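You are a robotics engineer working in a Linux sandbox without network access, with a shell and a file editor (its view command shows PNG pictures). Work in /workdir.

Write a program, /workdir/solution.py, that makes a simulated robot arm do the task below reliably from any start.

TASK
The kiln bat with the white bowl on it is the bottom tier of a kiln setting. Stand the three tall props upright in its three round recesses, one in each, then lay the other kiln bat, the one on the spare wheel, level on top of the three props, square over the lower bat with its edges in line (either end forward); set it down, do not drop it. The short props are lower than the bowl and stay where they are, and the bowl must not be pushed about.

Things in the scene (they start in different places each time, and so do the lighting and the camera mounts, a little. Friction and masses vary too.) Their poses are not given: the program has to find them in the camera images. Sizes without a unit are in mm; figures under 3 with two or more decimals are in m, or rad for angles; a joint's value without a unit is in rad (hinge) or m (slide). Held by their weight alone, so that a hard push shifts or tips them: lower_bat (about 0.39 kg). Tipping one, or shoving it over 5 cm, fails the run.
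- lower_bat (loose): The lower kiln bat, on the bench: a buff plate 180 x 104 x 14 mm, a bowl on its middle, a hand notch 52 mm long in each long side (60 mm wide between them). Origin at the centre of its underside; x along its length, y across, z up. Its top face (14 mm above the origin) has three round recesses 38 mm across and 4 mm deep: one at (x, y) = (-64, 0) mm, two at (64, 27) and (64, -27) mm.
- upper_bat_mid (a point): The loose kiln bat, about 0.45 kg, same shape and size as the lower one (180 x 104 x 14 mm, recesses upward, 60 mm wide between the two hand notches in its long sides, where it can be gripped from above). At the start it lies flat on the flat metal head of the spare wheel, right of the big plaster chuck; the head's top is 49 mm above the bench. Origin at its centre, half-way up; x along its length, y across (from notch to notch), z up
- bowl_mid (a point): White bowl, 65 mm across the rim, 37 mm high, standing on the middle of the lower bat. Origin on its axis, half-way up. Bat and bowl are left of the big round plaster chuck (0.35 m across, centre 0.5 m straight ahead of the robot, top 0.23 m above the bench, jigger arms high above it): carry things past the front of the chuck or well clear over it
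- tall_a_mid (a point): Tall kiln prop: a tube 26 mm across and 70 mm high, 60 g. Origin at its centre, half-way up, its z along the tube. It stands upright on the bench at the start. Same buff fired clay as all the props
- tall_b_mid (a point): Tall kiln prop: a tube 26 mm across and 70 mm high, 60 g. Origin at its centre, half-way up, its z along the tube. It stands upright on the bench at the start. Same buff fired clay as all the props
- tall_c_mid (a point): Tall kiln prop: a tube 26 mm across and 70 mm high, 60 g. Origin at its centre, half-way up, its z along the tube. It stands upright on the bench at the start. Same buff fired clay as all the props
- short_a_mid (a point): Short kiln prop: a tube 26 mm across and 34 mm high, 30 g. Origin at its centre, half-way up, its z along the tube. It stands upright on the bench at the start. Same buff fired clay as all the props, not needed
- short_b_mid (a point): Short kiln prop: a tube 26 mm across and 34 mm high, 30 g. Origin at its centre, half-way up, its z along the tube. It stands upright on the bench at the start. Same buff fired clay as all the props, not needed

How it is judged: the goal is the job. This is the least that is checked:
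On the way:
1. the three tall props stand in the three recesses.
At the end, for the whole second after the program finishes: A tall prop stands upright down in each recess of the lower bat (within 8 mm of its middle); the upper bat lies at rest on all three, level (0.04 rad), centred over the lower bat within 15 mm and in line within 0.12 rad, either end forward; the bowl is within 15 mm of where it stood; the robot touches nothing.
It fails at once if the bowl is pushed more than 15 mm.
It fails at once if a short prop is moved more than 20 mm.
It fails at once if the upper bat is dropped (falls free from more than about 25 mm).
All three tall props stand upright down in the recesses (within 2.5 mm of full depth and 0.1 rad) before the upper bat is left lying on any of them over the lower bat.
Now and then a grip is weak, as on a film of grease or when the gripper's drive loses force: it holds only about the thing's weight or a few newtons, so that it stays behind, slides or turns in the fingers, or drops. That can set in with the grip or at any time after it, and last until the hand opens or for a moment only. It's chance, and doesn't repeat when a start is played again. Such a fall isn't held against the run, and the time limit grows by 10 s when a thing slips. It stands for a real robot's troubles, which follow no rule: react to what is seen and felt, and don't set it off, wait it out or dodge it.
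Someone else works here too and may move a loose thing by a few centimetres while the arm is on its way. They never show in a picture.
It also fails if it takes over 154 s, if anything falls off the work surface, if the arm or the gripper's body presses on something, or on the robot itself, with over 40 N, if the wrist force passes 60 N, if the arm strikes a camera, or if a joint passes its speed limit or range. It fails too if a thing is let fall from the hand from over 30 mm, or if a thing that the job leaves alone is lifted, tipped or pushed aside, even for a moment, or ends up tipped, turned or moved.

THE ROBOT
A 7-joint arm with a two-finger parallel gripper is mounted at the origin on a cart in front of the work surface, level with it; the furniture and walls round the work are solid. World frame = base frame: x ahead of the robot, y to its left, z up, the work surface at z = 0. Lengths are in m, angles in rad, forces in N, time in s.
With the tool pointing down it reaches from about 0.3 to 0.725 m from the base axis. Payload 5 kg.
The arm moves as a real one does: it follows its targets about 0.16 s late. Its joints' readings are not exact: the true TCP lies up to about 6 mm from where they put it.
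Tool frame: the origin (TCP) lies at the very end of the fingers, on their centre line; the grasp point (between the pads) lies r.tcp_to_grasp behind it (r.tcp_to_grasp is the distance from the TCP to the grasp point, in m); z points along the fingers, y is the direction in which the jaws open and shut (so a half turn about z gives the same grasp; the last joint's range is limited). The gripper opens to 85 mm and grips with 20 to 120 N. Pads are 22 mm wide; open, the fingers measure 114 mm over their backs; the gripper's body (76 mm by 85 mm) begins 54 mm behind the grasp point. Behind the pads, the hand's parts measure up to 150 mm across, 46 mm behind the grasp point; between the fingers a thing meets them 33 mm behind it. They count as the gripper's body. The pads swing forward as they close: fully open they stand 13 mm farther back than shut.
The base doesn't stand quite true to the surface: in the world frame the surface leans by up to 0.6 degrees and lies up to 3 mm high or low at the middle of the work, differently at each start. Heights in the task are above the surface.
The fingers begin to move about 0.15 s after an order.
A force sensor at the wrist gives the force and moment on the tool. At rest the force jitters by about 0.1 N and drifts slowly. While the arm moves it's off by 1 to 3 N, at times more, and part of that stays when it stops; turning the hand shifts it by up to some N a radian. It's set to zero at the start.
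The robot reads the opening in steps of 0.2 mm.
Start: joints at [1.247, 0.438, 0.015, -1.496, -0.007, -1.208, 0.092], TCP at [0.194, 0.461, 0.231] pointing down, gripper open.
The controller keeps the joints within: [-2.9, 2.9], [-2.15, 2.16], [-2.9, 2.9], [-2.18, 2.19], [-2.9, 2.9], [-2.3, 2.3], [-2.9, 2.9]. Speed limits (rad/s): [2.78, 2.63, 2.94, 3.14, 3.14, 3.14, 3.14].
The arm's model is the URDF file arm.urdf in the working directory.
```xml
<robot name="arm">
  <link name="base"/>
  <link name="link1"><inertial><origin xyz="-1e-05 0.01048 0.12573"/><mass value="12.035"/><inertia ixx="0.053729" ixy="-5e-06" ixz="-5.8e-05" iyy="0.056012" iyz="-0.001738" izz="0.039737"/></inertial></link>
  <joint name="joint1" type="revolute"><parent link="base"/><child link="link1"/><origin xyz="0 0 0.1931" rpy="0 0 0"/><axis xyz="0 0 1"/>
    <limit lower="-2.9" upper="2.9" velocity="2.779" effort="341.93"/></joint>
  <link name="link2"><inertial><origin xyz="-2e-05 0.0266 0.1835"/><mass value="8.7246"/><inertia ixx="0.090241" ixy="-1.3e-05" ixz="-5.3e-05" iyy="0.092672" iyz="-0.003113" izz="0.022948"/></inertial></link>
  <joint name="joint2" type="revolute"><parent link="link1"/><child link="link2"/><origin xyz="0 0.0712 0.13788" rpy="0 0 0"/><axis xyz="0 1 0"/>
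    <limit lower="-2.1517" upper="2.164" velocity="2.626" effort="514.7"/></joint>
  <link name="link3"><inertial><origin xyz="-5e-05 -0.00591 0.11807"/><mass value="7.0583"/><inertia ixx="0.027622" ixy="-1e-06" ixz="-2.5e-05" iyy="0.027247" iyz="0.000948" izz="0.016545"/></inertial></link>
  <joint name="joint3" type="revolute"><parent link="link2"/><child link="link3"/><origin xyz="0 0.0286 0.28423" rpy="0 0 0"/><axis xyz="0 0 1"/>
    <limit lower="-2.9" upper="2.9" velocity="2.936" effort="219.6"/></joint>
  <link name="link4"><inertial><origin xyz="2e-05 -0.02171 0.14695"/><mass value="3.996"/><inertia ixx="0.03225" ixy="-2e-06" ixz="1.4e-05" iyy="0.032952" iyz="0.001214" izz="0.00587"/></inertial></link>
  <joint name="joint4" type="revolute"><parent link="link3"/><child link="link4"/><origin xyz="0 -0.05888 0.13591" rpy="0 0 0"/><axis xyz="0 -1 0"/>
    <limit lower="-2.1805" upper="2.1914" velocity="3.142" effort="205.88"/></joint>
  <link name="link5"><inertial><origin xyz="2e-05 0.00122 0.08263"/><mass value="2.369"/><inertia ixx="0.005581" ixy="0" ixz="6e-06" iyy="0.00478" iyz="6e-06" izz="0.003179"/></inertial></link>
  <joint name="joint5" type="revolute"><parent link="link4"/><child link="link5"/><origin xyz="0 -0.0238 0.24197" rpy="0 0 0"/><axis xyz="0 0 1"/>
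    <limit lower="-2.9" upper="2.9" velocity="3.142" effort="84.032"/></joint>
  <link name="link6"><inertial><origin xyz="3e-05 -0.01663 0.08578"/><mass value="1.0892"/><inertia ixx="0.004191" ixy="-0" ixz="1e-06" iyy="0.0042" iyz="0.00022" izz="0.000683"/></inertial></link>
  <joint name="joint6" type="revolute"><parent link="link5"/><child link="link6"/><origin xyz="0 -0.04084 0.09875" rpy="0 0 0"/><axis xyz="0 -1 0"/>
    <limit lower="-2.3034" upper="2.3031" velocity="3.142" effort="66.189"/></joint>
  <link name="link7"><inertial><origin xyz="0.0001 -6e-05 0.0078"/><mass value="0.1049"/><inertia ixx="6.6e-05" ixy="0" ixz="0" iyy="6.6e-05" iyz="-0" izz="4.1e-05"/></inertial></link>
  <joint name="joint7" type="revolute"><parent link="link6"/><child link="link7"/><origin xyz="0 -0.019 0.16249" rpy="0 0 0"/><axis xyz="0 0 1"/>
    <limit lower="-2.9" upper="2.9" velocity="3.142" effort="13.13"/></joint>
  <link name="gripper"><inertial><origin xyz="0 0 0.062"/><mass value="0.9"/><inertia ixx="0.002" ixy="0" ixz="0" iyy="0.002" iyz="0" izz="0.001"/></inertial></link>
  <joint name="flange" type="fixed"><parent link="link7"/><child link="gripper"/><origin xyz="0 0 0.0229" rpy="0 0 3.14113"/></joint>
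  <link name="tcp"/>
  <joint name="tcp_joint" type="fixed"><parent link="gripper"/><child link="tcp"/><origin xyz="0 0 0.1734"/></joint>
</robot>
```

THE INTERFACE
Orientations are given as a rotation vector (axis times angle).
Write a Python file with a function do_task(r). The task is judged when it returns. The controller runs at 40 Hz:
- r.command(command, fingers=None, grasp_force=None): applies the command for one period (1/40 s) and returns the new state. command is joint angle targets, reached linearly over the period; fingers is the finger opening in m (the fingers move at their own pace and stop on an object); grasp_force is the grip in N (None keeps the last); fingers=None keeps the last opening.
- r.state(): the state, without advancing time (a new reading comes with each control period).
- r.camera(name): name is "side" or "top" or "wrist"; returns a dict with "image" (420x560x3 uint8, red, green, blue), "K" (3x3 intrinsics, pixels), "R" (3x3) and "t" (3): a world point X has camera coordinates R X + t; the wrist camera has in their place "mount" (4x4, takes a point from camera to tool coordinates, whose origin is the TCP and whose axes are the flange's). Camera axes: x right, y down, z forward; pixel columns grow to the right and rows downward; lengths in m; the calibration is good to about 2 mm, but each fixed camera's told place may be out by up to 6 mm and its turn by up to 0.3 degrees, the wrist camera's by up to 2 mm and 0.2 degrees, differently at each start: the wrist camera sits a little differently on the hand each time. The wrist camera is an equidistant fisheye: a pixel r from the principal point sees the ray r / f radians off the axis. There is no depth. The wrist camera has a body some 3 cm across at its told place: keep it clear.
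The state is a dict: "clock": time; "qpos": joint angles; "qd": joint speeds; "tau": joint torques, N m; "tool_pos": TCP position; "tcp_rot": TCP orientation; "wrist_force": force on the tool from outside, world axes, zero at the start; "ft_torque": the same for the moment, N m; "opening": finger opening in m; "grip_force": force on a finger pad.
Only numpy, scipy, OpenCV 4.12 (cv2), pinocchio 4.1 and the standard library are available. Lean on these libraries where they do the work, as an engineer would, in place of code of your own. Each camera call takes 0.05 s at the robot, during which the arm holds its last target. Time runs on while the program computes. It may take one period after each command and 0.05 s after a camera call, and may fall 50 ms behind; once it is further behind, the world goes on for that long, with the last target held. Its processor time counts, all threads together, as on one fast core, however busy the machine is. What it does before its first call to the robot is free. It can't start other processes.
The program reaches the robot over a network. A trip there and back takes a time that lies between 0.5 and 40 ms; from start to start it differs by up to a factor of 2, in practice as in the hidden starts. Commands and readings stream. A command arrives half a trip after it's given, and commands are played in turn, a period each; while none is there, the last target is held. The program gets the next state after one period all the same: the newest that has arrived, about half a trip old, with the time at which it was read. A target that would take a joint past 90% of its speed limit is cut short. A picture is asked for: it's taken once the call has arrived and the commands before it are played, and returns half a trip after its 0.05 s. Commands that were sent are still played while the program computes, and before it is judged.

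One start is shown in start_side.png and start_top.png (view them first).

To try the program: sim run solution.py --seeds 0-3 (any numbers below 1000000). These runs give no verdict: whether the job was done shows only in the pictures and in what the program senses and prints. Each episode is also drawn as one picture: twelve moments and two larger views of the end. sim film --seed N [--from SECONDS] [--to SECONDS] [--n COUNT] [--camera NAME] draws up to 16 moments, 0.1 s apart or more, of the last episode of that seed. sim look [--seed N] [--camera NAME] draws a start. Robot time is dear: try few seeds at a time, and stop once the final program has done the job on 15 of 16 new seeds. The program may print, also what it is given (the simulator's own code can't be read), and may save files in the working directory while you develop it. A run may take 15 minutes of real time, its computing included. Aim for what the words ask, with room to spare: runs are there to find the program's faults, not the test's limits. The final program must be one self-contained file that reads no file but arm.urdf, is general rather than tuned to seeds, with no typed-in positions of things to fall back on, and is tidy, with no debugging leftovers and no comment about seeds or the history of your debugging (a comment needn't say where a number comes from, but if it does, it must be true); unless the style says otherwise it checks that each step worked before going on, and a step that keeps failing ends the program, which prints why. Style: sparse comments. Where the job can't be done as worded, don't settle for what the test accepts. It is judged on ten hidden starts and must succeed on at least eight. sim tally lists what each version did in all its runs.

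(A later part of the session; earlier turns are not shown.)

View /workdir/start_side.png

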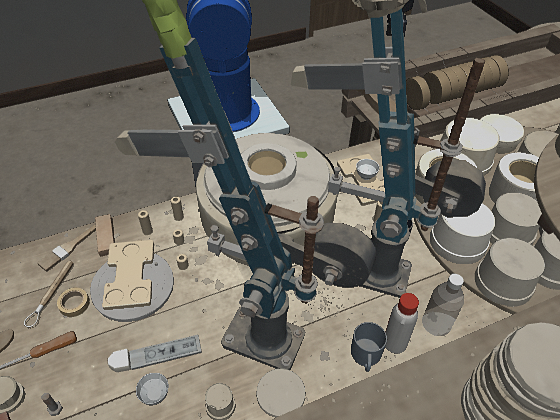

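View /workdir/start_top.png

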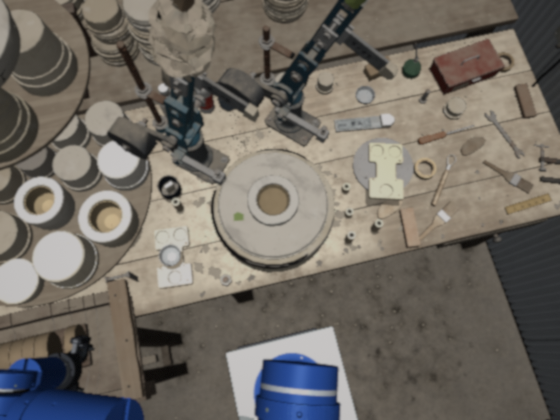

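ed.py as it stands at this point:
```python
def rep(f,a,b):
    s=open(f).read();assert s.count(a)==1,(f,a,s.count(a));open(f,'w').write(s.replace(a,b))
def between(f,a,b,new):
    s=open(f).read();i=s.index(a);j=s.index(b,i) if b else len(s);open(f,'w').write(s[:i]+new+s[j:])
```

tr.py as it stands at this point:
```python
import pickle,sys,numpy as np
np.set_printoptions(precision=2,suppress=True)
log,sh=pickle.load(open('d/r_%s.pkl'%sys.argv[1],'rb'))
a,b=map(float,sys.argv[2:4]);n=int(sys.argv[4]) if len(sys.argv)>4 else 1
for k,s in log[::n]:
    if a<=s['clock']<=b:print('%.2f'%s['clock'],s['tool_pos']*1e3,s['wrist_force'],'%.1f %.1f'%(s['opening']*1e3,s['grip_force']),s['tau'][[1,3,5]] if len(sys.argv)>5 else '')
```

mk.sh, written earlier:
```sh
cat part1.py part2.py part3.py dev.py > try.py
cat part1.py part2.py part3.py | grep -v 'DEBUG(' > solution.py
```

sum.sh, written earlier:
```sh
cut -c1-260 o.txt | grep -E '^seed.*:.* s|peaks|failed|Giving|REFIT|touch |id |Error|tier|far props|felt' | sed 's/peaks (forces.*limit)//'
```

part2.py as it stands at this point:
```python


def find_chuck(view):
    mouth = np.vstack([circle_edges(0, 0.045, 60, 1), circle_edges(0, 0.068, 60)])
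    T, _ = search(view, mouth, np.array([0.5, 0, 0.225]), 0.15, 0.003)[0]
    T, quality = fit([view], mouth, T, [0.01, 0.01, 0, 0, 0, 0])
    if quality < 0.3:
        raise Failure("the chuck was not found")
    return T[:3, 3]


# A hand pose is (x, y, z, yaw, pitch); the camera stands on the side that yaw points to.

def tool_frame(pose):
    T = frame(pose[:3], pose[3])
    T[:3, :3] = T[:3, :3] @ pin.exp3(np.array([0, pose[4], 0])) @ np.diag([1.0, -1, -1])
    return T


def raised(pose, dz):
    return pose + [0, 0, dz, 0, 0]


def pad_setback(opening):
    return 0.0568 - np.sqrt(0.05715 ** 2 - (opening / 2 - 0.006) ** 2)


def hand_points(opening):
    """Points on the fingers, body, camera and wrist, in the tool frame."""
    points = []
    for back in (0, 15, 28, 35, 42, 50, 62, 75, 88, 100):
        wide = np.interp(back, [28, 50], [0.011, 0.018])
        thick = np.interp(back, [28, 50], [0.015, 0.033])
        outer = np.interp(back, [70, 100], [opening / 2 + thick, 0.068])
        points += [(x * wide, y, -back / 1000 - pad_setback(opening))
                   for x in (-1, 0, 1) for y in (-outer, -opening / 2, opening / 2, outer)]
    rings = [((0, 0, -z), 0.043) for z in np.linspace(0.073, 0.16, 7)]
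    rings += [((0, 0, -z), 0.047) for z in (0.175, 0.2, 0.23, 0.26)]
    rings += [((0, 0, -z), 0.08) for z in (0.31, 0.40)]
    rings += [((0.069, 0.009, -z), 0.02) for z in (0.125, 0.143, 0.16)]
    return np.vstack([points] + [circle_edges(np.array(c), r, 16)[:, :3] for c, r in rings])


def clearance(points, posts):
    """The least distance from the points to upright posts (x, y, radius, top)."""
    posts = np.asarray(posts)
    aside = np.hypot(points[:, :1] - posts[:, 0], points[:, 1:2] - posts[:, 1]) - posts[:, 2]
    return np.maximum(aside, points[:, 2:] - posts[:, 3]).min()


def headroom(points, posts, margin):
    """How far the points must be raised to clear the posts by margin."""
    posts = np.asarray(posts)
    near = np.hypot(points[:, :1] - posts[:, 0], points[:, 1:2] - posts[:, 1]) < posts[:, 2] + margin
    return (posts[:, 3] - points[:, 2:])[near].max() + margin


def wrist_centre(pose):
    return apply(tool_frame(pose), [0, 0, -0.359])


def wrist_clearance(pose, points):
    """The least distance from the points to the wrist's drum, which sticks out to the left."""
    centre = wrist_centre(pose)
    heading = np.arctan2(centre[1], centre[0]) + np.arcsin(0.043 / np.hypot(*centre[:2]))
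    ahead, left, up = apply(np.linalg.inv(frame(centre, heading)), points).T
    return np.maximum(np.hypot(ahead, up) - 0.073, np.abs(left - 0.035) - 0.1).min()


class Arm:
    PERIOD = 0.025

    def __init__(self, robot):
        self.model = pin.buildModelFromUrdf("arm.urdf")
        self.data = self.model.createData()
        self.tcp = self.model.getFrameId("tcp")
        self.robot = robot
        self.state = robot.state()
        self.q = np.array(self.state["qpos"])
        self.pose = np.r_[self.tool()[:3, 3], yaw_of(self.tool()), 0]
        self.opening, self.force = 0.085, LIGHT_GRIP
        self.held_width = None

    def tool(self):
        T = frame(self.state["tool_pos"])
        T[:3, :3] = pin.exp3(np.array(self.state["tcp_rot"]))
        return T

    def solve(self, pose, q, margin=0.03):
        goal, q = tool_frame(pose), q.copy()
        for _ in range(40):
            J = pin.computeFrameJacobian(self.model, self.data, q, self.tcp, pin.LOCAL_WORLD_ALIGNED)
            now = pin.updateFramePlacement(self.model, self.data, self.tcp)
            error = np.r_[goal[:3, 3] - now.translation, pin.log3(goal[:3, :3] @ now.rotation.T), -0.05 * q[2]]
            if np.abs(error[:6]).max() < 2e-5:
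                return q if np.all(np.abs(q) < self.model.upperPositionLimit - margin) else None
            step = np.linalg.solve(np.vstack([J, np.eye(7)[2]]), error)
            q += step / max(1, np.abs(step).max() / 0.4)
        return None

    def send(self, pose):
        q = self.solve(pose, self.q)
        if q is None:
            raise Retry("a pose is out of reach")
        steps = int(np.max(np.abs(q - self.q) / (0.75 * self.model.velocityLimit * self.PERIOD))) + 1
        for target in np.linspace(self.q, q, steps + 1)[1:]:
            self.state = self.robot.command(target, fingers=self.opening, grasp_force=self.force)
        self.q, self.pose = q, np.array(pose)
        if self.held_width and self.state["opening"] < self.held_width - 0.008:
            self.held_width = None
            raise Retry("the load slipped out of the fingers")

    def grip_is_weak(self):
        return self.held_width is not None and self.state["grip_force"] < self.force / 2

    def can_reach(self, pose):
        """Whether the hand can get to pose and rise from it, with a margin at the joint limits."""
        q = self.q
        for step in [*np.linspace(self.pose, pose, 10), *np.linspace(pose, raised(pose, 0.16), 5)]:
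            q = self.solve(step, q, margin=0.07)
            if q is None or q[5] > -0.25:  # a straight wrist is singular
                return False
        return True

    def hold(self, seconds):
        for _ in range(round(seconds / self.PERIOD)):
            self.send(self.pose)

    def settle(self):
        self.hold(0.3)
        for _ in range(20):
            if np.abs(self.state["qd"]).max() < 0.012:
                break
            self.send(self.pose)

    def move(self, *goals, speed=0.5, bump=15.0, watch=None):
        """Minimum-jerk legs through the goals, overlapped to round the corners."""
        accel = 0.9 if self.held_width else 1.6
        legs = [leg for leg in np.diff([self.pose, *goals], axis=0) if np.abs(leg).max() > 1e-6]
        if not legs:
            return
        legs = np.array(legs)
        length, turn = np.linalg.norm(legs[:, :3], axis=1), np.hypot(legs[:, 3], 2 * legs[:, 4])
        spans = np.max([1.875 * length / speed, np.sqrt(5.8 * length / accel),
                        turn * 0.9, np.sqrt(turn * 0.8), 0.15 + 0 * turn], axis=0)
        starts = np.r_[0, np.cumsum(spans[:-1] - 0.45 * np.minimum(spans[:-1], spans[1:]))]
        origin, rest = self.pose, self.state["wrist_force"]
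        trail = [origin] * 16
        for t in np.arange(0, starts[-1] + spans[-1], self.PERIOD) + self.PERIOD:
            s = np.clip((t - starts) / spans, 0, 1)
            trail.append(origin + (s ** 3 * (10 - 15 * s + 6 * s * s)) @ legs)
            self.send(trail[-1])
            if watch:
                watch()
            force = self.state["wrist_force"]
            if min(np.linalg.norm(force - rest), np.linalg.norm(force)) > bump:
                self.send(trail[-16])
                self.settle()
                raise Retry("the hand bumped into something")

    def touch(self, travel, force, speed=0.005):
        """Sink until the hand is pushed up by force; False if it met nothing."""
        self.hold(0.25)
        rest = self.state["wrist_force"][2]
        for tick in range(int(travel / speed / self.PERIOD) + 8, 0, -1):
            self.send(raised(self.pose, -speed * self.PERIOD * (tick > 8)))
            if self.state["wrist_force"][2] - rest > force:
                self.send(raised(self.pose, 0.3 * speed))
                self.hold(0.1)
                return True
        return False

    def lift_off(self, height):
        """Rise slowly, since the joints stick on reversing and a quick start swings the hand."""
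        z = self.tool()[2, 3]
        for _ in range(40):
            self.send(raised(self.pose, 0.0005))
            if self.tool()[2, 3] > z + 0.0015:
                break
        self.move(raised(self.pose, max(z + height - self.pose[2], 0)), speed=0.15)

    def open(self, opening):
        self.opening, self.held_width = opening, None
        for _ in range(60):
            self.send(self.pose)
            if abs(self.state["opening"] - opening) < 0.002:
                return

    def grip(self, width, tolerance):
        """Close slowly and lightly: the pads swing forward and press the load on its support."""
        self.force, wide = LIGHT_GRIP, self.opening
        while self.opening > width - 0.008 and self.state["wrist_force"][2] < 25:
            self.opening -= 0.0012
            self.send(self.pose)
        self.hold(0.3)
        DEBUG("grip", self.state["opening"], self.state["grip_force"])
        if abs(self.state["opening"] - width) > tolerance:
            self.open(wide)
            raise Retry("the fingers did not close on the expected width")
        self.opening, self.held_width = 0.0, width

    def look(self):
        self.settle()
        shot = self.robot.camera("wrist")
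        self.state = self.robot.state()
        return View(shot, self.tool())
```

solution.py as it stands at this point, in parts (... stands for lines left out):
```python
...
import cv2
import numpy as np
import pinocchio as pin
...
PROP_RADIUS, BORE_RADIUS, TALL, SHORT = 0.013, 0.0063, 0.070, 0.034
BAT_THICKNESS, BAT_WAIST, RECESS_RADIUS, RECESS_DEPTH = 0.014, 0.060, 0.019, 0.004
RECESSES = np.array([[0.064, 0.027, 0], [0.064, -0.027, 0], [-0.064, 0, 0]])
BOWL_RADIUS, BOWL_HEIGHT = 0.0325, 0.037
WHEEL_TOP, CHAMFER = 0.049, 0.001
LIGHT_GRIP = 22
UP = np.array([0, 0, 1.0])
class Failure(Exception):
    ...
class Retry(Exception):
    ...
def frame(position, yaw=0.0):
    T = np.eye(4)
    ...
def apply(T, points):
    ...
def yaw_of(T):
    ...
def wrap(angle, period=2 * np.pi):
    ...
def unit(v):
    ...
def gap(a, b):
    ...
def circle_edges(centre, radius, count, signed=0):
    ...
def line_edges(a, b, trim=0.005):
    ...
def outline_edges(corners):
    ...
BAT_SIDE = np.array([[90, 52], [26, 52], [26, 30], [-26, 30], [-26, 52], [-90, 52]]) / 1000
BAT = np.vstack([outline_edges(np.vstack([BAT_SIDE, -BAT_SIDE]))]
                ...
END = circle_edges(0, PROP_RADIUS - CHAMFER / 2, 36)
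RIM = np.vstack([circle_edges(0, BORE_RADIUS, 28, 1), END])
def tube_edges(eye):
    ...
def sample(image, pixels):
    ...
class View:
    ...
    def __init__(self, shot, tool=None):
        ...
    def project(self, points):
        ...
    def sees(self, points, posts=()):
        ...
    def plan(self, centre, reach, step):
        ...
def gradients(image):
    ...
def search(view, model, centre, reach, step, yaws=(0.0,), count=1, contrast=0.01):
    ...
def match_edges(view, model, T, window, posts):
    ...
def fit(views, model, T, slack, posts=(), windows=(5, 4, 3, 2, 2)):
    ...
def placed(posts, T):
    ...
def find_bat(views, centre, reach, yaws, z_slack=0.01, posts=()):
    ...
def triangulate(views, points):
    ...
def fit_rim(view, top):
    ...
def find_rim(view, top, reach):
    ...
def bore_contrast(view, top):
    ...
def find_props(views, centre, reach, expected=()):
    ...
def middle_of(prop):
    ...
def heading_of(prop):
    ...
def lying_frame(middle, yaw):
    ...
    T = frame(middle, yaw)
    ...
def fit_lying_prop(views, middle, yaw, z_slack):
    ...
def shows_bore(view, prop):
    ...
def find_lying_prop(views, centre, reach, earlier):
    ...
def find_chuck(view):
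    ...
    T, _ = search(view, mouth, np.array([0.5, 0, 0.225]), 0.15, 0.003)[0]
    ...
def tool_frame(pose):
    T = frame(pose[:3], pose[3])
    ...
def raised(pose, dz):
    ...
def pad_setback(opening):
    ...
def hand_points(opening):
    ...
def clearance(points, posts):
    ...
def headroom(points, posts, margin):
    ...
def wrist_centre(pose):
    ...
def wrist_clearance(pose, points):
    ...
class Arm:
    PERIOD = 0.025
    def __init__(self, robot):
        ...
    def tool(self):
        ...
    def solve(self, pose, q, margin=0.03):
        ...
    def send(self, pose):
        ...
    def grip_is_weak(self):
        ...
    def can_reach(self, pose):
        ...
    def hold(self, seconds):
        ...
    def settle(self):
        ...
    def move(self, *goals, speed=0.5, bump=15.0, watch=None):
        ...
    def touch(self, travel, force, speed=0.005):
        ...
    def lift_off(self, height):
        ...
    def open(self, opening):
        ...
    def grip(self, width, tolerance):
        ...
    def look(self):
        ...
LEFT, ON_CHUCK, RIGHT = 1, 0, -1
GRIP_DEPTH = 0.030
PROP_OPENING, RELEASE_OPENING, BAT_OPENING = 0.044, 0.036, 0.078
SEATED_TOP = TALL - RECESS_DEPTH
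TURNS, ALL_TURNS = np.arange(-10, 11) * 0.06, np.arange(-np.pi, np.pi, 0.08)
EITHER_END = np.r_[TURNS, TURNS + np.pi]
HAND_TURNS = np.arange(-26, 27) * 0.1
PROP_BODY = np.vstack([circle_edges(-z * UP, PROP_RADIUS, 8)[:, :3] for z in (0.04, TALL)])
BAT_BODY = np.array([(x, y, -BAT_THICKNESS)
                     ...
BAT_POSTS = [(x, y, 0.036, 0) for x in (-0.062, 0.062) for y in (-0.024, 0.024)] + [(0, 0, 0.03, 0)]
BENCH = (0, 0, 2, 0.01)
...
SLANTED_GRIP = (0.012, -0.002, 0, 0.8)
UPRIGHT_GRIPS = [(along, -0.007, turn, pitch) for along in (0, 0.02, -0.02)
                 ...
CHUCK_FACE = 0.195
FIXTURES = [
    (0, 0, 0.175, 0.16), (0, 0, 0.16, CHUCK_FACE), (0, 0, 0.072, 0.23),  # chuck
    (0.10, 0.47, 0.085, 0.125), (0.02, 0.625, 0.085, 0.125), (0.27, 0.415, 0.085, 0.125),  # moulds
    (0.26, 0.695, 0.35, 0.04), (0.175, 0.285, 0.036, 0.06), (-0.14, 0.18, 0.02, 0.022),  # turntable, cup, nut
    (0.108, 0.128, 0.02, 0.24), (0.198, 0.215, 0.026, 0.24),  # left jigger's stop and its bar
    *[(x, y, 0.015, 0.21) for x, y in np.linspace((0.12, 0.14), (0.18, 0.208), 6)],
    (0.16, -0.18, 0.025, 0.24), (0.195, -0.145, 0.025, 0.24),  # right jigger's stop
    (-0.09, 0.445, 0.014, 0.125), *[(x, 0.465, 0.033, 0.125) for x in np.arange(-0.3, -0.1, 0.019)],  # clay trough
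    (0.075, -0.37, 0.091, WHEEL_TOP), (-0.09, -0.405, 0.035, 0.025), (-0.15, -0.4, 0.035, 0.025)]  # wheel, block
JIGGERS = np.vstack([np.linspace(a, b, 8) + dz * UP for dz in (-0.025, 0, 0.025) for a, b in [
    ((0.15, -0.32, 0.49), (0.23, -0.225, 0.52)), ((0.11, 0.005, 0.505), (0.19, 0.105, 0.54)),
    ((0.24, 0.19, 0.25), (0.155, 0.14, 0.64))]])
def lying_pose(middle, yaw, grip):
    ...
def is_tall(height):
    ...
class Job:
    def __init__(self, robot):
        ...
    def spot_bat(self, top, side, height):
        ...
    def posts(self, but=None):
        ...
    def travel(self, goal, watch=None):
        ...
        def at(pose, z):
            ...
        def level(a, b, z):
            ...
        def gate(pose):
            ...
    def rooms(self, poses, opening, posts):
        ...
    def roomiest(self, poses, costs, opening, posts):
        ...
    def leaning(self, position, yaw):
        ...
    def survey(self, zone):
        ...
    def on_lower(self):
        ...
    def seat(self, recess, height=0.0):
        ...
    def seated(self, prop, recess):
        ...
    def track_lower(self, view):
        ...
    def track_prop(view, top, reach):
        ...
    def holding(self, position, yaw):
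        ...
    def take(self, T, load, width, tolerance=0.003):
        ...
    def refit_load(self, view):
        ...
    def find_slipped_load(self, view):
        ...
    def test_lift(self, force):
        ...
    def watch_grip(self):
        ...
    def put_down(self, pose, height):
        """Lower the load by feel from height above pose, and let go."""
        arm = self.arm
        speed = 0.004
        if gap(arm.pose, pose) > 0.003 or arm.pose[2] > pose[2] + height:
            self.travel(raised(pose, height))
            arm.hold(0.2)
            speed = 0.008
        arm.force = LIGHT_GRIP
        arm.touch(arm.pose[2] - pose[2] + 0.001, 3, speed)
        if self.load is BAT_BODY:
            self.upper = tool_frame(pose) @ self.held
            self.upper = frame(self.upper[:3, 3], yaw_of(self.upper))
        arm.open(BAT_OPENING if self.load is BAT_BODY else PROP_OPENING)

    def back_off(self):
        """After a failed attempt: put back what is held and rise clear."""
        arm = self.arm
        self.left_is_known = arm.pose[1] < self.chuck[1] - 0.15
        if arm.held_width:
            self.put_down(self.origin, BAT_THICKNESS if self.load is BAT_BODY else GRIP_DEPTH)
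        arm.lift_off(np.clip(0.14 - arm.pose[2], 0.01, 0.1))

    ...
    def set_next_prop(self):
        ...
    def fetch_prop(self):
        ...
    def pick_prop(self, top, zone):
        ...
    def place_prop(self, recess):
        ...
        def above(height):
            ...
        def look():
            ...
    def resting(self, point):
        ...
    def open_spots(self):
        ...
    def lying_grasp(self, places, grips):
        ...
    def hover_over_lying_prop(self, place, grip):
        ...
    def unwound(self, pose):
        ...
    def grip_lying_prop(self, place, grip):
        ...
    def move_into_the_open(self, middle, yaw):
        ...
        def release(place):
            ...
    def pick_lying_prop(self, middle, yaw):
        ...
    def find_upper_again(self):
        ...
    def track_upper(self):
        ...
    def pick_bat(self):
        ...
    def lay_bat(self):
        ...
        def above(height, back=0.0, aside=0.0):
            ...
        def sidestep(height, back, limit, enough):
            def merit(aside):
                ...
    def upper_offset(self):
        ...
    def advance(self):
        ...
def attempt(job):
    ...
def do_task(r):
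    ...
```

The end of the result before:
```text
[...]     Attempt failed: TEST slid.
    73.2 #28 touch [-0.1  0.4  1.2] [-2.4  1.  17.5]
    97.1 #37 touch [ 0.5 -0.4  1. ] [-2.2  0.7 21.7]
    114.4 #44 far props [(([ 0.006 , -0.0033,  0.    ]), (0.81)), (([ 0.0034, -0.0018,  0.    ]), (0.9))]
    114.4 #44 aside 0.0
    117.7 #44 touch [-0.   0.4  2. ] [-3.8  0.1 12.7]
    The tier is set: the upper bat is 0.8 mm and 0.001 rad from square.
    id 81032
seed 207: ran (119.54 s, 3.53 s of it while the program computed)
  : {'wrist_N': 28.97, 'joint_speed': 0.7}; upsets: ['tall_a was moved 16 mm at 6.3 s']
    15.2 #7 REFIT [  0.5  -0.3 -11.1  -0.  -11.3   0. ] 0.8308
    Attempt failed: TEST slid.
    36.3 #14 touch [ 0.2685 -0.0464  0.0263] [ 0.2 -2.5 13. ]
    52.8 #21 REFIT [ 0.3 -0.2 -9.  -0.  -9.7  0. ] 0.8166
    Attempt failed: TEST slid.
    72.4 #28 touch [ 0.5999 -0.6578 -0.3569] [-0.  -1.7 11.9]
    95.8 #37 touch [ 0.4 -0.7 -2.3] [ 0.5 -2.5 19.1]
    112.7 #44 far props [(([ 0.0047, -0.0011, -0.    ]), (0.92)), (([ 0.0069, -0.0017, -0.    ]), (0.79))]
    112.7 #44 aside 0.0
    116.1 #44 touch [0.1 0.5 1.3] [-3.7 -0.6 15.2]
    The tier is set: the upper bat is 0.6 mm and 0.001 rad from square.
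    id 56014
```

```bash
cd /workdir; md5sum solution.py; sim run solution.py --seeds 300-307 | grep -v 'drawn\|printed' | sed 's/peaks (forces.*limit)//' | tee f3.txt
```

```text
d1e266b6a4ebf535007a943c59a0e2e6  solution.py
seed 300: ran (106.81 s, 3.08 s of it while the program computed)
  : {'wrist_N': 20.22, 'joint_speed': 0.69}; upsets: ['tall_a was moved 15 mm at 8.1 s']
    Attempt failed: the grip is weak.
    The tier is set: the upper bat is 0.7 mm and 0.000 rad from square.
seed 301: ran (119.36 s, 3.27 s of it while the program computed)
  : {'wrist_N': 16.39, 'joint_speed': 0.67}; upsets: ['tall_a was moved 23 mm at 8.3 s']
    Attempt failed: the grip is weak.
    Attempt failed: the grip is weak.
    The tier is set: the upper bat is 0.7 mm and 0.001 rad from square.
seed 302: ran (84.61 s, 2.87 s of it while the program computed)
  : {'wrist_N': 20.86, 'joint_speed': 0.7}; upsets: ['tall_a was moved 35 mm at 23.0 s']
    The tier is set: the upper bat is 0.4 mm and 0.000 rad from square.
seed 303: ran (100.47 s, 3.04 s of it while the program computed)
  : {'wrist_N': 21.59, 'joint_speed': 0.7}
    Attempt failed: the grip is weak.
    The tier is set: the upper bat is 0.7 mm and 0.002 rad from square.
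seed 304: ran (96.95 s, 3.12 s of it while the program computed)
  : {'wrist_N': 20.24, 'joint_speed': 0.7}
    Attempt failed: the load did not follow the hand.
    The tier is set: the upper bat is 0.6 mm and 0.003 rad from square.
seed 305: ran (104.84 s, 5.0 s of it while the program computed)
  : {'wrist_N': 35.64, 'joint_speed': 0.69}; upsets: ['tall_a was moved 32 mm at 2.6 s']
    Attempt failed: the load slipped out of the fingers.
    Attempt failed: the hand bumped into something.
    Attempt failed: the load slipped out of the fingers.
    Attempt failed: the hand bumped into something.
    The tier is set: the upper bat is 1.1 mm and 0.000 rad from square.
seed 306: ran (105.11 s, 3.05 s of it while the program computed)
  : {'wrist_N': 22.56, 'joint_speed': 0.67}; upsets: ['tall_a was moved 31 mm at 6.2 s']
    Attempt failed: the grip is weak.
    The tier is set: the upper bat is 0.7 mm and 0.001 rad from square.
seed 307: ran (86.03 s, 2.77 s of it while the program computed)
  : {'wrist_N': 20.36, 'joint_speed': 0.67}
    The tier is set: the upper bat is 0.6 mm and 0.003 rad from square.
8 run
```

```bash
cd /workdir; cp $(sim film --seed 305 --from 71 --to 78.5 --n 16 --camera wrist | awk '{print $2}') b.png
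```

View /workdir/b.png

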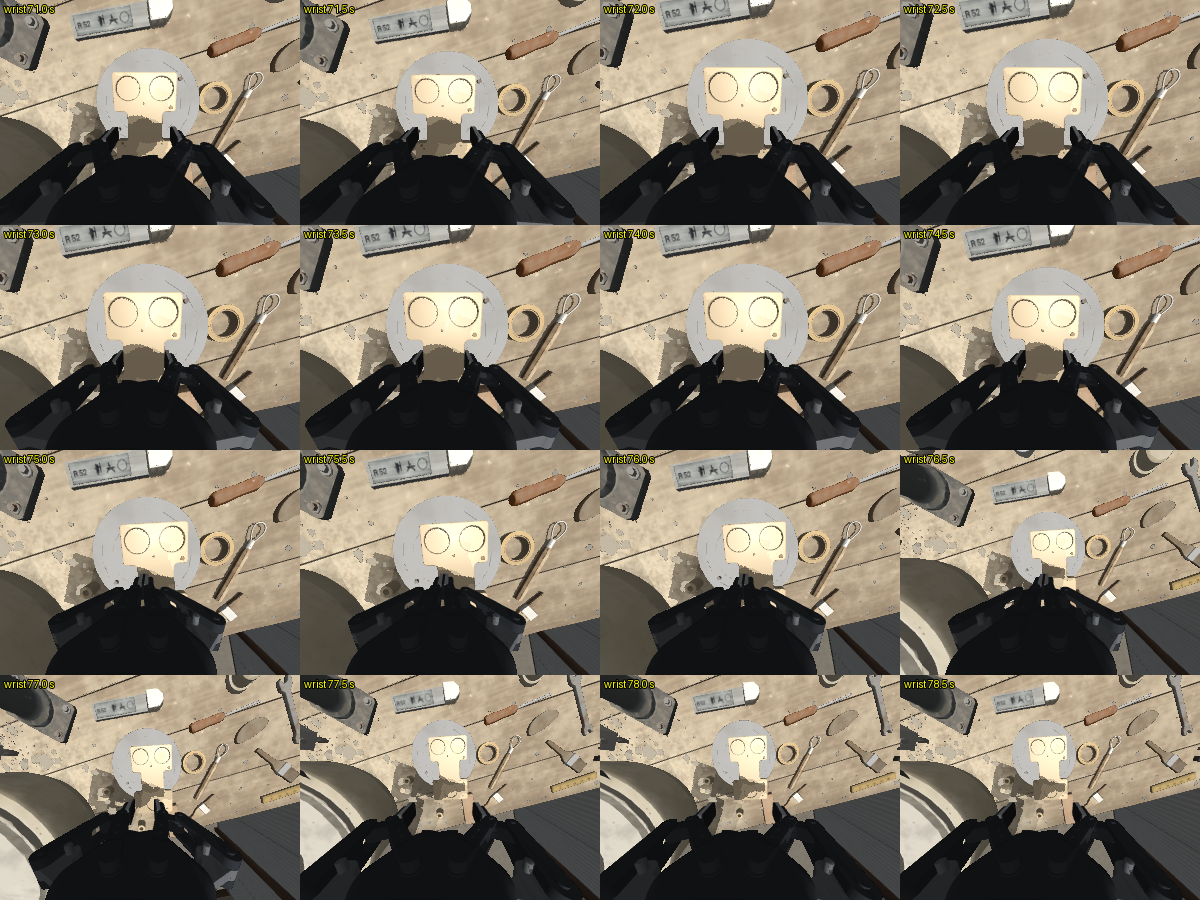

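```bash
cd /workdir; python3 - <<'E'
from ed import *
rep('part2.py','''self.held_width - 0.008:
            self.held_width = None
''','''self.held_width - 0.005:
            self.opening, self.held_width = self.held_width + 0.012, None
''')
rep('part2.py','''        self.opening, self.held_width = 0.0, width
''','''        # Aiming only a little inside the load keeps the fingers from shoving it if it slips out.
        self.opening, self.held_width = width - 0.008, width
''')
E
cat > inj3.py <<'E'

_tl=Job.test_lift
def test_lift(self,f):
    if self.load is BAT_BODY and not getattr(self,'k',0):
        self.k=1;a=self.arm; a.open(.063); a.lift_off(.011); a.opening=.052; a.held_width=.06; a.force=f; a.look()
    _tl(self,f)
Job.test_lift=test_lift
E
sh mk.sh; cat try.py inj3.py > try2.py; sim run try2.py --seeds 305,307 > o.txt; sh sum.sh | sed 's/array//g;s/np.float64//g'; grep -E 'inhand' o.txt | awk '{print $NF}' | xargs; grep ' upper' o.txt
```

```text
seed 305: ran (95.23 s, 3.2 s of it while the program computed)
  : {'wrist_N': 46.35, 'joint_speed': 0.69}; upsets: ['tall_a was moved 32 mm at 2.7 s']
    22.5 #9 touch [ 0.4 -0.9  0.3] [-1.5 -1.  13.4]
    38.3 #16 touch [-0.1  1.   1.9] [-1.7 -0.6 14.8]
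    61.6 #25 touch [-0.1  0.3  1.1] [-2.7  0.1 22. ]
    75.1 #32 REFIT [ 1.2  0.1 -8.4 -0.  39.2 -0. ] 0.8973
    Attempt failed: the load did not follow the hand.
    88.6 #37 far props [(([ 0.0029, -0.0017, -0.    ]), (0.8)), (([ 0.001 , -0.0007, -0.    ]), (0.88))]
    88.6 #37 aside 0.0
    91.8 #37 touch [-0.2  0.7  2.6] [-3.1 -0.7 14.1]
    The tier is set: the upper bat is 1.0 mm and 0.002 rad from square.
    id 95368
seed 307: ran (108.59 s, 4.2 s of it while the program computed)
  : {'wrist_N': 21.66, 'joint_speed': 0.67}
    16.2 #7 touch [ 0.4638 -0.7476  0.2604] [-2.1 -2.8 15.2]
    39.7 #16 touch [ 0.5542 -0.5708 -0.3761] [ 0.3 -2.4 13. ]
    Attempt failed: the grip is weak.
    76.2 #30 touch [ 0.  -0.6  1.2] [-0.8 -1.2 21.9]
    Attempt failed: the load slipped out of the fingers.
    102.0 #42 far props [(([ 0.0023, -0.0027, -0.    ]), (0.84)), (([ 0.0036, -0.004 , -0.    ]), (0.9))]
    102.0 #42 aside 0.0
    105.1 #42 touch [-0.1  0.7  2.8] [-2.4 -2.6 14.8]
    The tier is set: the upper bat is 0.6 mm and 0.002 rad from square.
    id 35264
44.1244 44.5013 44.4974 44.306 44.4929 44.5074 44.1222 44.4954 44.4938 59.4588 67.2696 67.3175 44.4527 44.5831 44.5833 44.2064 44.5626 44.5602 44.2442 44.5912 44.5895 66.2421 66.2753
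    69.3 #28 upper [ 0.5416 -0.4221  0.0549] -0.2921 0.7454 0.0
    70.4 #29 upper [ 0.5417 -0.4224  0.0538] -0.2925 0.8741 -0.08
    79.5 #33 upper [ 0.5415 -0.4229  0.0523] -0.2971 0.7758 0.0
    80.6 #34 upper [ 0.542  -0.4228  0.0528] -0.2989 0.8465 -0.08
    93.8 #38 upper [0.447  0.2728 0.0908] 0.0996 0.8755 -0.1015
    The tier is set: the upper bat is 1.0 mm and 0.002 rad from square.
    83.8 #33 upper [ 0.5465 -0.4386  0.0577] 0.1385 0.9384 -0.04
    84.8 #34 upper [ 0.5466 -0.4388  0.0571] 0.1377 0.9283 -0.14
    91.7 #37 upper again [ 0.5462 -0.4405  0.0578] 0.138 0.9546
    92.9 #38 upper [ 0.5462 -0.4405  0.0574] 0.1377 0.9539 -0.02
    93.9 #39 upper [ 0.5465 -0.4408  0.057 ] 0.1366 0.9175 -0.14
    107.2 #43 upper [0.4451 0.273  0.0934] 0.4936 0.917 -0.1504
    The tier is set: the upper bat is 0.6 mm and 0.002 rad from square.
```

```bash
cd /workdir; python3 tr.py 95368 74.3 77 4
```

```text
74.38 [ 539.99 -421.78   49.57] [-0.79  0.57 -5.23] 57.1 59.5 
74.48 [ 540.1  -421.84   50.52] [-0.2  -0.23 -5.17] 57.1 59.4 
74.58 [ 540.55 -422.13   53.01] [-0.04  0.27 -5.04] 57.1 59.5 
74.68 [ 540.86 -422.32   55.71] [-0.24  0.07 -4.64] 57.1 59.5 
74.78 [ 540.92 -422.35   58.21] [-0.45  0.31 -5.26] 57.1 59.5 
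74.88 [ 541.19 -422.52   59.76] [-0.37 -0.01 -4.87] 57.1 59.5 
74.98 [ 541.08 -422.43   59.92] [-0.29  0.45 -5.03] 57.1 59.5 
75.22 [ 540.86 -422.59   59.96] [-0.37  0.22 -5.12] 57.1 59.5 
75.33 [ 540.79 -422.71   59.97] [-0.54  0.19 -5.16] 57.1 59.5 
75.42 [ 540.81 -422.72   59.97] [-1.14  1.05 -4.97] 57.1 59.5 
75.53 [ 542.62 -424.04   59.69] [ 0.2  -0.11 -4.16] 57.1 59.5 
75.62 [ 542.74 -424.15   57.66] [-0.29  0.13 -4.73] 57.1 59.5 
75.72 [ 541.99 -423.62   55.13] [-0.54  0.18 -4.99] 57.1 59.5 
75.83 [ 541.   -422.94   53.35] [-0.48  0.42 -4.55] 57.1 59.5 
75.92 [ 540.88 -422.85   52.89] [-0.15  0.35 -4.94] 57.1 59.5 
76.03 [ 540.99 -422.94   52.52] [-0.37  0.33 -4.65] 57.1 59.5 
76.12 [ 540.87 -422.86   51.62] [-0.3   0.27 -4.33] 57.1 59.5 
76.22 [ 540.71 -422.76   50.53] [-0.1   0.24 -4.7 ] 57.1 59.5 
76.33 [ 540.65 -422.73   49.58] [-0.4   0.21 -3.87] 57.1 59.6 
76.42 [ 540.67 -422.76   49.33] [-2.73  3.24 11.03] 57.1 61.8 
76.53 [ 540.67 -422.76   49.33] [-2.94  3.31 11.36] 57.1 61.8 
76.62 [ 540.66 -422.76   49.33] [-2.71  3.32 11.25] 57.1 61.8 
76.72 [ 540.64 -422.73   49.23] [-0.18  0.61 -0.31] 66.4 0.0 
76.83 [ 540.66 -422.77   49.28] [-0.14  0.08  0.28] 77.7 0.0 
76.92 [ 540.66 -422.75   49.27] [-0.04  0.06  0.13] 78.0 0.0
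```

```bash
cd /workdir; python3 tr.py 95368 72 74.4 | awk -F'[][]' '{split($4,f," "); if (f[3]>25) print}'; python3 - <<'E'
from ed import *
rep('part3.py','        arm.force = LIGHT_GRIP\n','')
rep('part3.py','BAT_THICKNESS if self.load is BAT_BODY else GRIP_DEPTH)','0.006 + (BAT_THICKNESS if self.load is BAT_BODY else GRIP_DEPTH))')
E
sh mk.sh; md5sum solution.py; sim run solution.py --seeds 400-407 | grep -v 'drawn\|printed' | sed 's/peaks (forces.*limit)//' | tee f4.txt
```

```text
42b1493f2eb84af1cae65be141184224  solution.py
seed 400: ran (87.08 s, 2.8 s of it while the program computed)
  : {'wrist_N': 21.74, 'joint_speed': 0.71}
    The tier is set: the upper bat is 0.7 mm and 0.001 rad from square.
seed 401: ran (88.66 s, 2.89 s of it while the program computed)
  : {'wrist_N': 22.56, 'joint_speed': 0.69}; upsets: ['tall_a was moved 19 mm at 5.0 s']
    The tier is set: the upper bat is 0.3 mm and 0.001 rad from square.
seed 402: ran (87.59 s, 2.81 s of it while the program computed)
  : {'wrist_N': 17.71, 'joint_speed': 0.66}; upsets: ['tall_a was moved 20 mm at 23.3 s']
    The tier is set: the upper bat is 0.3 mm and 0.001 rad from square.
seed 403: ran (115.86 s, 3.35 s of it while the program computed)
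  : {'wrist_N': 15.83, 'joint_speed': 0.69}; upsets: ['tall_a was moved 28 mm at 7.2 s']
    Attempt failed: the grip is weak.
    Attempt failed: the grip is weak.
    The tier is set: the upper bat is 0.8 mm and 0.002 rad from square.
seed 404: ran (86.57 s, 2.78 s of it while the program computed)
  : {'wrist_N': 21.69, 'joint_speed': 0.69}; upsets: ['tall_a was moved 27 mm at 26.0 s']
    The tier is set: the upper bat is 0.3 mm and 0.002 rad from square.
seed 405: ran (92.16 s, 2.82 s of it while the program computed)
  : {'wrist_N': 23.1, 'joint_speed': 0.67}
    The tier is set: the upper bat is 0.7 mm and 0.002 rad from square.
seed 406: ran (92.6 s, 2.99 s of it while the program computed)
  : {'wrist_N': 21.27, 'joint_speed': 0.68}
    The tier is set: the upper bat is 0.8 mm and 0.002 rad from square.
seed 407: ran (112.22 s, 4.1 s of it while the program computed)
  : {'wrist_N': 22.35, 'joint_speed': 0.69}
    Attempt failed: there is no room for the hand at the recess.
    Attempt failed: the load slipped out of the fingers.
    The tier is set: the upper bat is 0.7 mm and 0.000 rad from square.
8 run
```

```bash
cd /workdir; python3 - <<'E'
import pickle,numpy as np
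log,_=pickle.load(open('d/r_95368.pkl','rb'))
for k,s in log:
    if np.linalg.norm(s['wrist_force'])>24:print(s['clock'],k,s['tool_pos'].round(4),s['wrist_force'].round(1),round(s['opening'],4))
E
cp $(sim film --seed 407 --from 8 --to 83 --n 16 --camera wrist | awk '{print $2}') b.png; sim run try.py --seeds 407 > o.txt; grep -E 'seed|pose|failed|REFIT|tier| id ' o.txt | cut -c1-150; grep -m1 ' lower ' o.txt
```

View /workdir/b.png

```text
82.5167 {'fingers': 0.051599999999999924, 'grasp_force': 22} [ 0.5418 -0.4228  0.0379] [-2.2  4.3 30.2] 0.0605
82.5417 {'fingers': 0.051599999999999924, 'grasp_force': 22} [ 0.5419 -0.4227  0.038 ] [-3.2 11.6 41.1] 0.0598
82.5667 {'fingers': 0.051599999999999924, 'grasp_force': 22} [ 0.5419 -0.4227  0.038 ] [-2.3 13.1 43.6] 0.0598
82.5917 {'fingers': 0.051599999999999924, 'grasp_force': 22} [ 0.5419 -0.4227  0.038 ] [-2.4 12.9 44.9] 0.0598
82.6167 {'fingers': 0.051599999999999924, 'grasp_force': 22} [ 0.5419 -0.4227  0.038 ] [-2.6 12.7 44.7] 0.0598
82.6417 {'fingers': 0.051599999999999924, 'grasp_force': 22} [ 0.5419 -0.4227  0.038 ] [-2.6 13.3 44.7] 0.0598
82.6667 {'fingers': 0.051599999999999924, 'grasp_force': 22} [ 0.5419 -0.4227  0.038 ] [-2.6 12.6 44.9] 0.0598
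82.6917 {'fingers': 0.051599999999999924, 'grasp_force': 22} [ 0.5419 -0.4227  0.038 ] [-2.6 13.  44.8] 0.0598
82.7167 {'fingers': 0.051599999999999924, 'grasp_force': 22} [ 0.5419 -0.4227  0.038 ] [-2.6 12.7 44.8] 0.0598
82.7417 {'fingers': 0.051599999999999924, 'grasp_force': 22} [ 0.5419 -0.4227  0.038 ] [-2.7 12.9 44.6] 0.0598
82.7667 {'fingers': 0.051599999999999924, 'grasp_force': 22} [ 0.5419 -0.4227  0.038 ] [-2.3 12.8 44.5] 0.0598
82.7917 {'fingers': 0.051599999999999924, 'grasp_force': 22} [ 0.5419 -0.4227  0.038 ] [-2.5 12.8 44.6] 0.0598
82.8167 {'fingers': 0.051599999999999924, 'grasp_force': 22} [ 0.5419 -0.4227  0.038 ] [-2.5 12.7 44.7] 0.0598
82.8417 {'fingers': 0.052, 'grasp_force': 22} [ 0.5419 -0.4227  0.038 ] [-2.6 12.8 44.7] 0.0598
82.8667 {'fingers': 0.052, 'grasp_force': 22} [ 0.5419 -0.4227  0.038 ] [-2.4 12.8 45. ] 0.0598
82.8917 {'fingers': 0.052, 'grasp_force': 22} [ 0.5419 -0.4227  0.038 ] [-2.2 12.9 44.6] 0.0598
82.9167 {'fingers': 0.052, 'grasp_force': 22} [ 0.5419 -0.4227  0.038 ] [-2.6 12.8 44.7] 0.0598
82.9417 {'fingers': 0.052, 'grasp_force': 22} [ 0.5419 -0.4227  0.038 ] [-2.6 12.9 44.9] 0.0598
82.9667 {'fingers': 0.052, 'grasp_force': 22} [ 0.5419 -0.4227  0.038 ] [-2.3 12.7 44.7] 0.0598
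82.9917 {'fingers': 0.052, 'grasp_force': 22} [ 0.5419 -0.4227  0.038 ] [-2.5 12.8 44.8] 0.0598
83.0167 {'fingers': 0.052, 'grasp_force': 22} [ 0.5419 -0.4227  0.038 ] [-2.6 12.9 44.7] 0.0598
83.0417 {'fingers': 0.052, 'grasp_force': 22} [ 0.5419 -0.4227  0.038 ] [-2.5 12.9 44.7] 0.0598
83.0667 {'fingers': 0.052, 'grasp_force': 22} [ 0.5419 -0.4227  0.038 ] [-2.6 12.8 44.6] 0.0598
83.0917 {'fingers': 0.052, 'grasp_force': 22} [ 0.5419 -0.4227  0.038 ] [-2.4 12.7 44.8] 0.0598
83.1167 {'fingers': 0.052, 'grasp_force': 22} [ 0.5419 -0.4227  0.038 ] [-2.4 12.9 44.8] 0.0598
83.2167 {'fingers': 0.052, 'grasp_force': 22} [ 0.5419 -0.4227  0.038 ] [-2.7 13.  44.9] 0.0598
83.2417 {'fingers': 0.052, 'grasp_force': 22} [ 0.5419 -0.4227  0.038 ] [-2.4 12.8 44.9] 0.0598
83.2667 {'fingers': 0.052, 'grasp_force': 22} [ 0.5419 -0.4227  0.038 ] [-2.5 12.9 44.6] 0.0598
83.2917 {'fingers': 0.052, 'grasp_force': 22} [ 0.5419 -0.4227  0.038 ] [-2.5 12.9 44.9] 0.0598
83.3167 {'fingers': 0.052, 'grasp_force': 22} [ 0.5419 -0.4227  0.038 ] [-2.4 12.9 44.9] 0.0598
83.3417 {'fingers': 0.052, 'grasp_force': 22} [ 0.5419 -0.4227  0.038 ] [-2.6 12.8 44.8] 0.0598
83.3667 {'fingers': 0.052, 'grasp_force': 22} [ 0.5419 -0.4227  0.038 ] [-2.5 12.9 44.8] 0.0598
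83.3917 {'fingers': 0.052, 'grasp_force': 22} [ 0.5419 -0.4227  0.038 ] [-2.6 12.9 44.6] 0.0598
83.4167 {'fingers': 0.052, 'grasp_force': 22} [ 0.5419 -0.4227  0.038 ] [-2.4 12.8 44.6] 0.0598
83.4417 {'fingers': 0.052, 'grasp_force': 22} [ 0.5419 -0.4227  0.038 ] [-2.5 12.9 44.7] 0.0598
83.4667 {'fingers': 0.052, 'grasp_force': 22} [ 0.5419 -0.4227  0.038 ] [-2.6 12.8 44.8] 0.0598
83.4917 {'fingers': 0.052, 'grasp_force': 22} [ 0.5419 -0.4227  0.038 ] [-2.6 12.8 44.7] 0.0598
83.5167 {'fingers': 0.052, 'grasp_force': 22} [ 0.5419 -0.4227  0.038 ] [-2.5 12.9 44.7] 0.0598
83.5417 {'fingers': 0.052, 'grasp_force': 22} [ 0.5419 -0.4227  0.038 ] [-2.6 12.9 44.8] 0.0598
83.5667 {'fingers': 0.052, 'grasp_force': 22} [ 0.5419 -0.4227  0.038 ] [-2.4 13.  44.8] 0.0598
83.5917 {'fingers': 0.052, 'grasp_force': 22} [ 0.5419 -0.4227  0.038 ] [-2.4 12.8 44.7] 0.0598
83.6167 {'fingers': 0.052, 'grasp_force': 22} [ 0.5419 -0.4227  0.038 ] [ 0.7 10.3 42.3] 0.0598
83.6417 {'fingers': 0.052, 'grasp_force': 22} [ 0.5418 -0.4226  0.038 ] [ 2.6  8.8 41. ] 0.0598
83.6667 {'fingers': 0.052, 'grasp_force': 22} [ 0.5418 -0.4226  0.038 ] [ 4.1  7.4 38.6] 0.0598
83.6917 {'fingers': 0.052, 'grasp_force': 22} [ 0.5418 -0.4226  0.0381] [ 5.4  5.5 30.1] 0.0598
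seed 407: ran (113.1 s, 2.88 s of it while the program computed)
    9.2 #4 pose [  397.2  -359.5    36.3 -1906.      0. ] 0.0226
    14.3 #7 pose [488.4 285.6  44.2  42.5   0.3] 0.022
    32.3 #13 pose [  535.9  -306.7    35.4 -1421.5     0. ] 0.0251
    37.3 #16 pose [ 489.9  230.7   43.6 -757.2   -0. ] 0.0116
    55.9 #22 pose [  388.2  -279.3    38.6 -2051.1     0. ] 0.0231
    Attempt failed: there is no room for the hand at the recess.
    68.5 #27 pose [  388.5  -278.6    38.2 -2051.5     0. ] 0.0224
    Attempt failed: there is no room for the hand at the recess.
    81.3 #32 pose [  388.   -279.6    39.  -2051.2     0. ] 0.0235
    Attempt failed: there is no room for the hand at the recess.
    93.8 #37 pose [  388.4  -279.1    39.  -2050.8     0. ] 0.0229
    Attempt failed: there is no room for the hand at the recess.
    106.5 #42 pose [  388.3  -278.7    38.  -2052.1     0. ] 0.0226
    Attempt failed: there is no room for the hand at the recess.
    Giving up: the same step failed five times running.
    id 2026
seed 407 drawn, picture: /workdir/pics/film_96_407.png
    3.8 #2 lower [0.4245 0.2562 0.0081] 0.0425 0.9505
```

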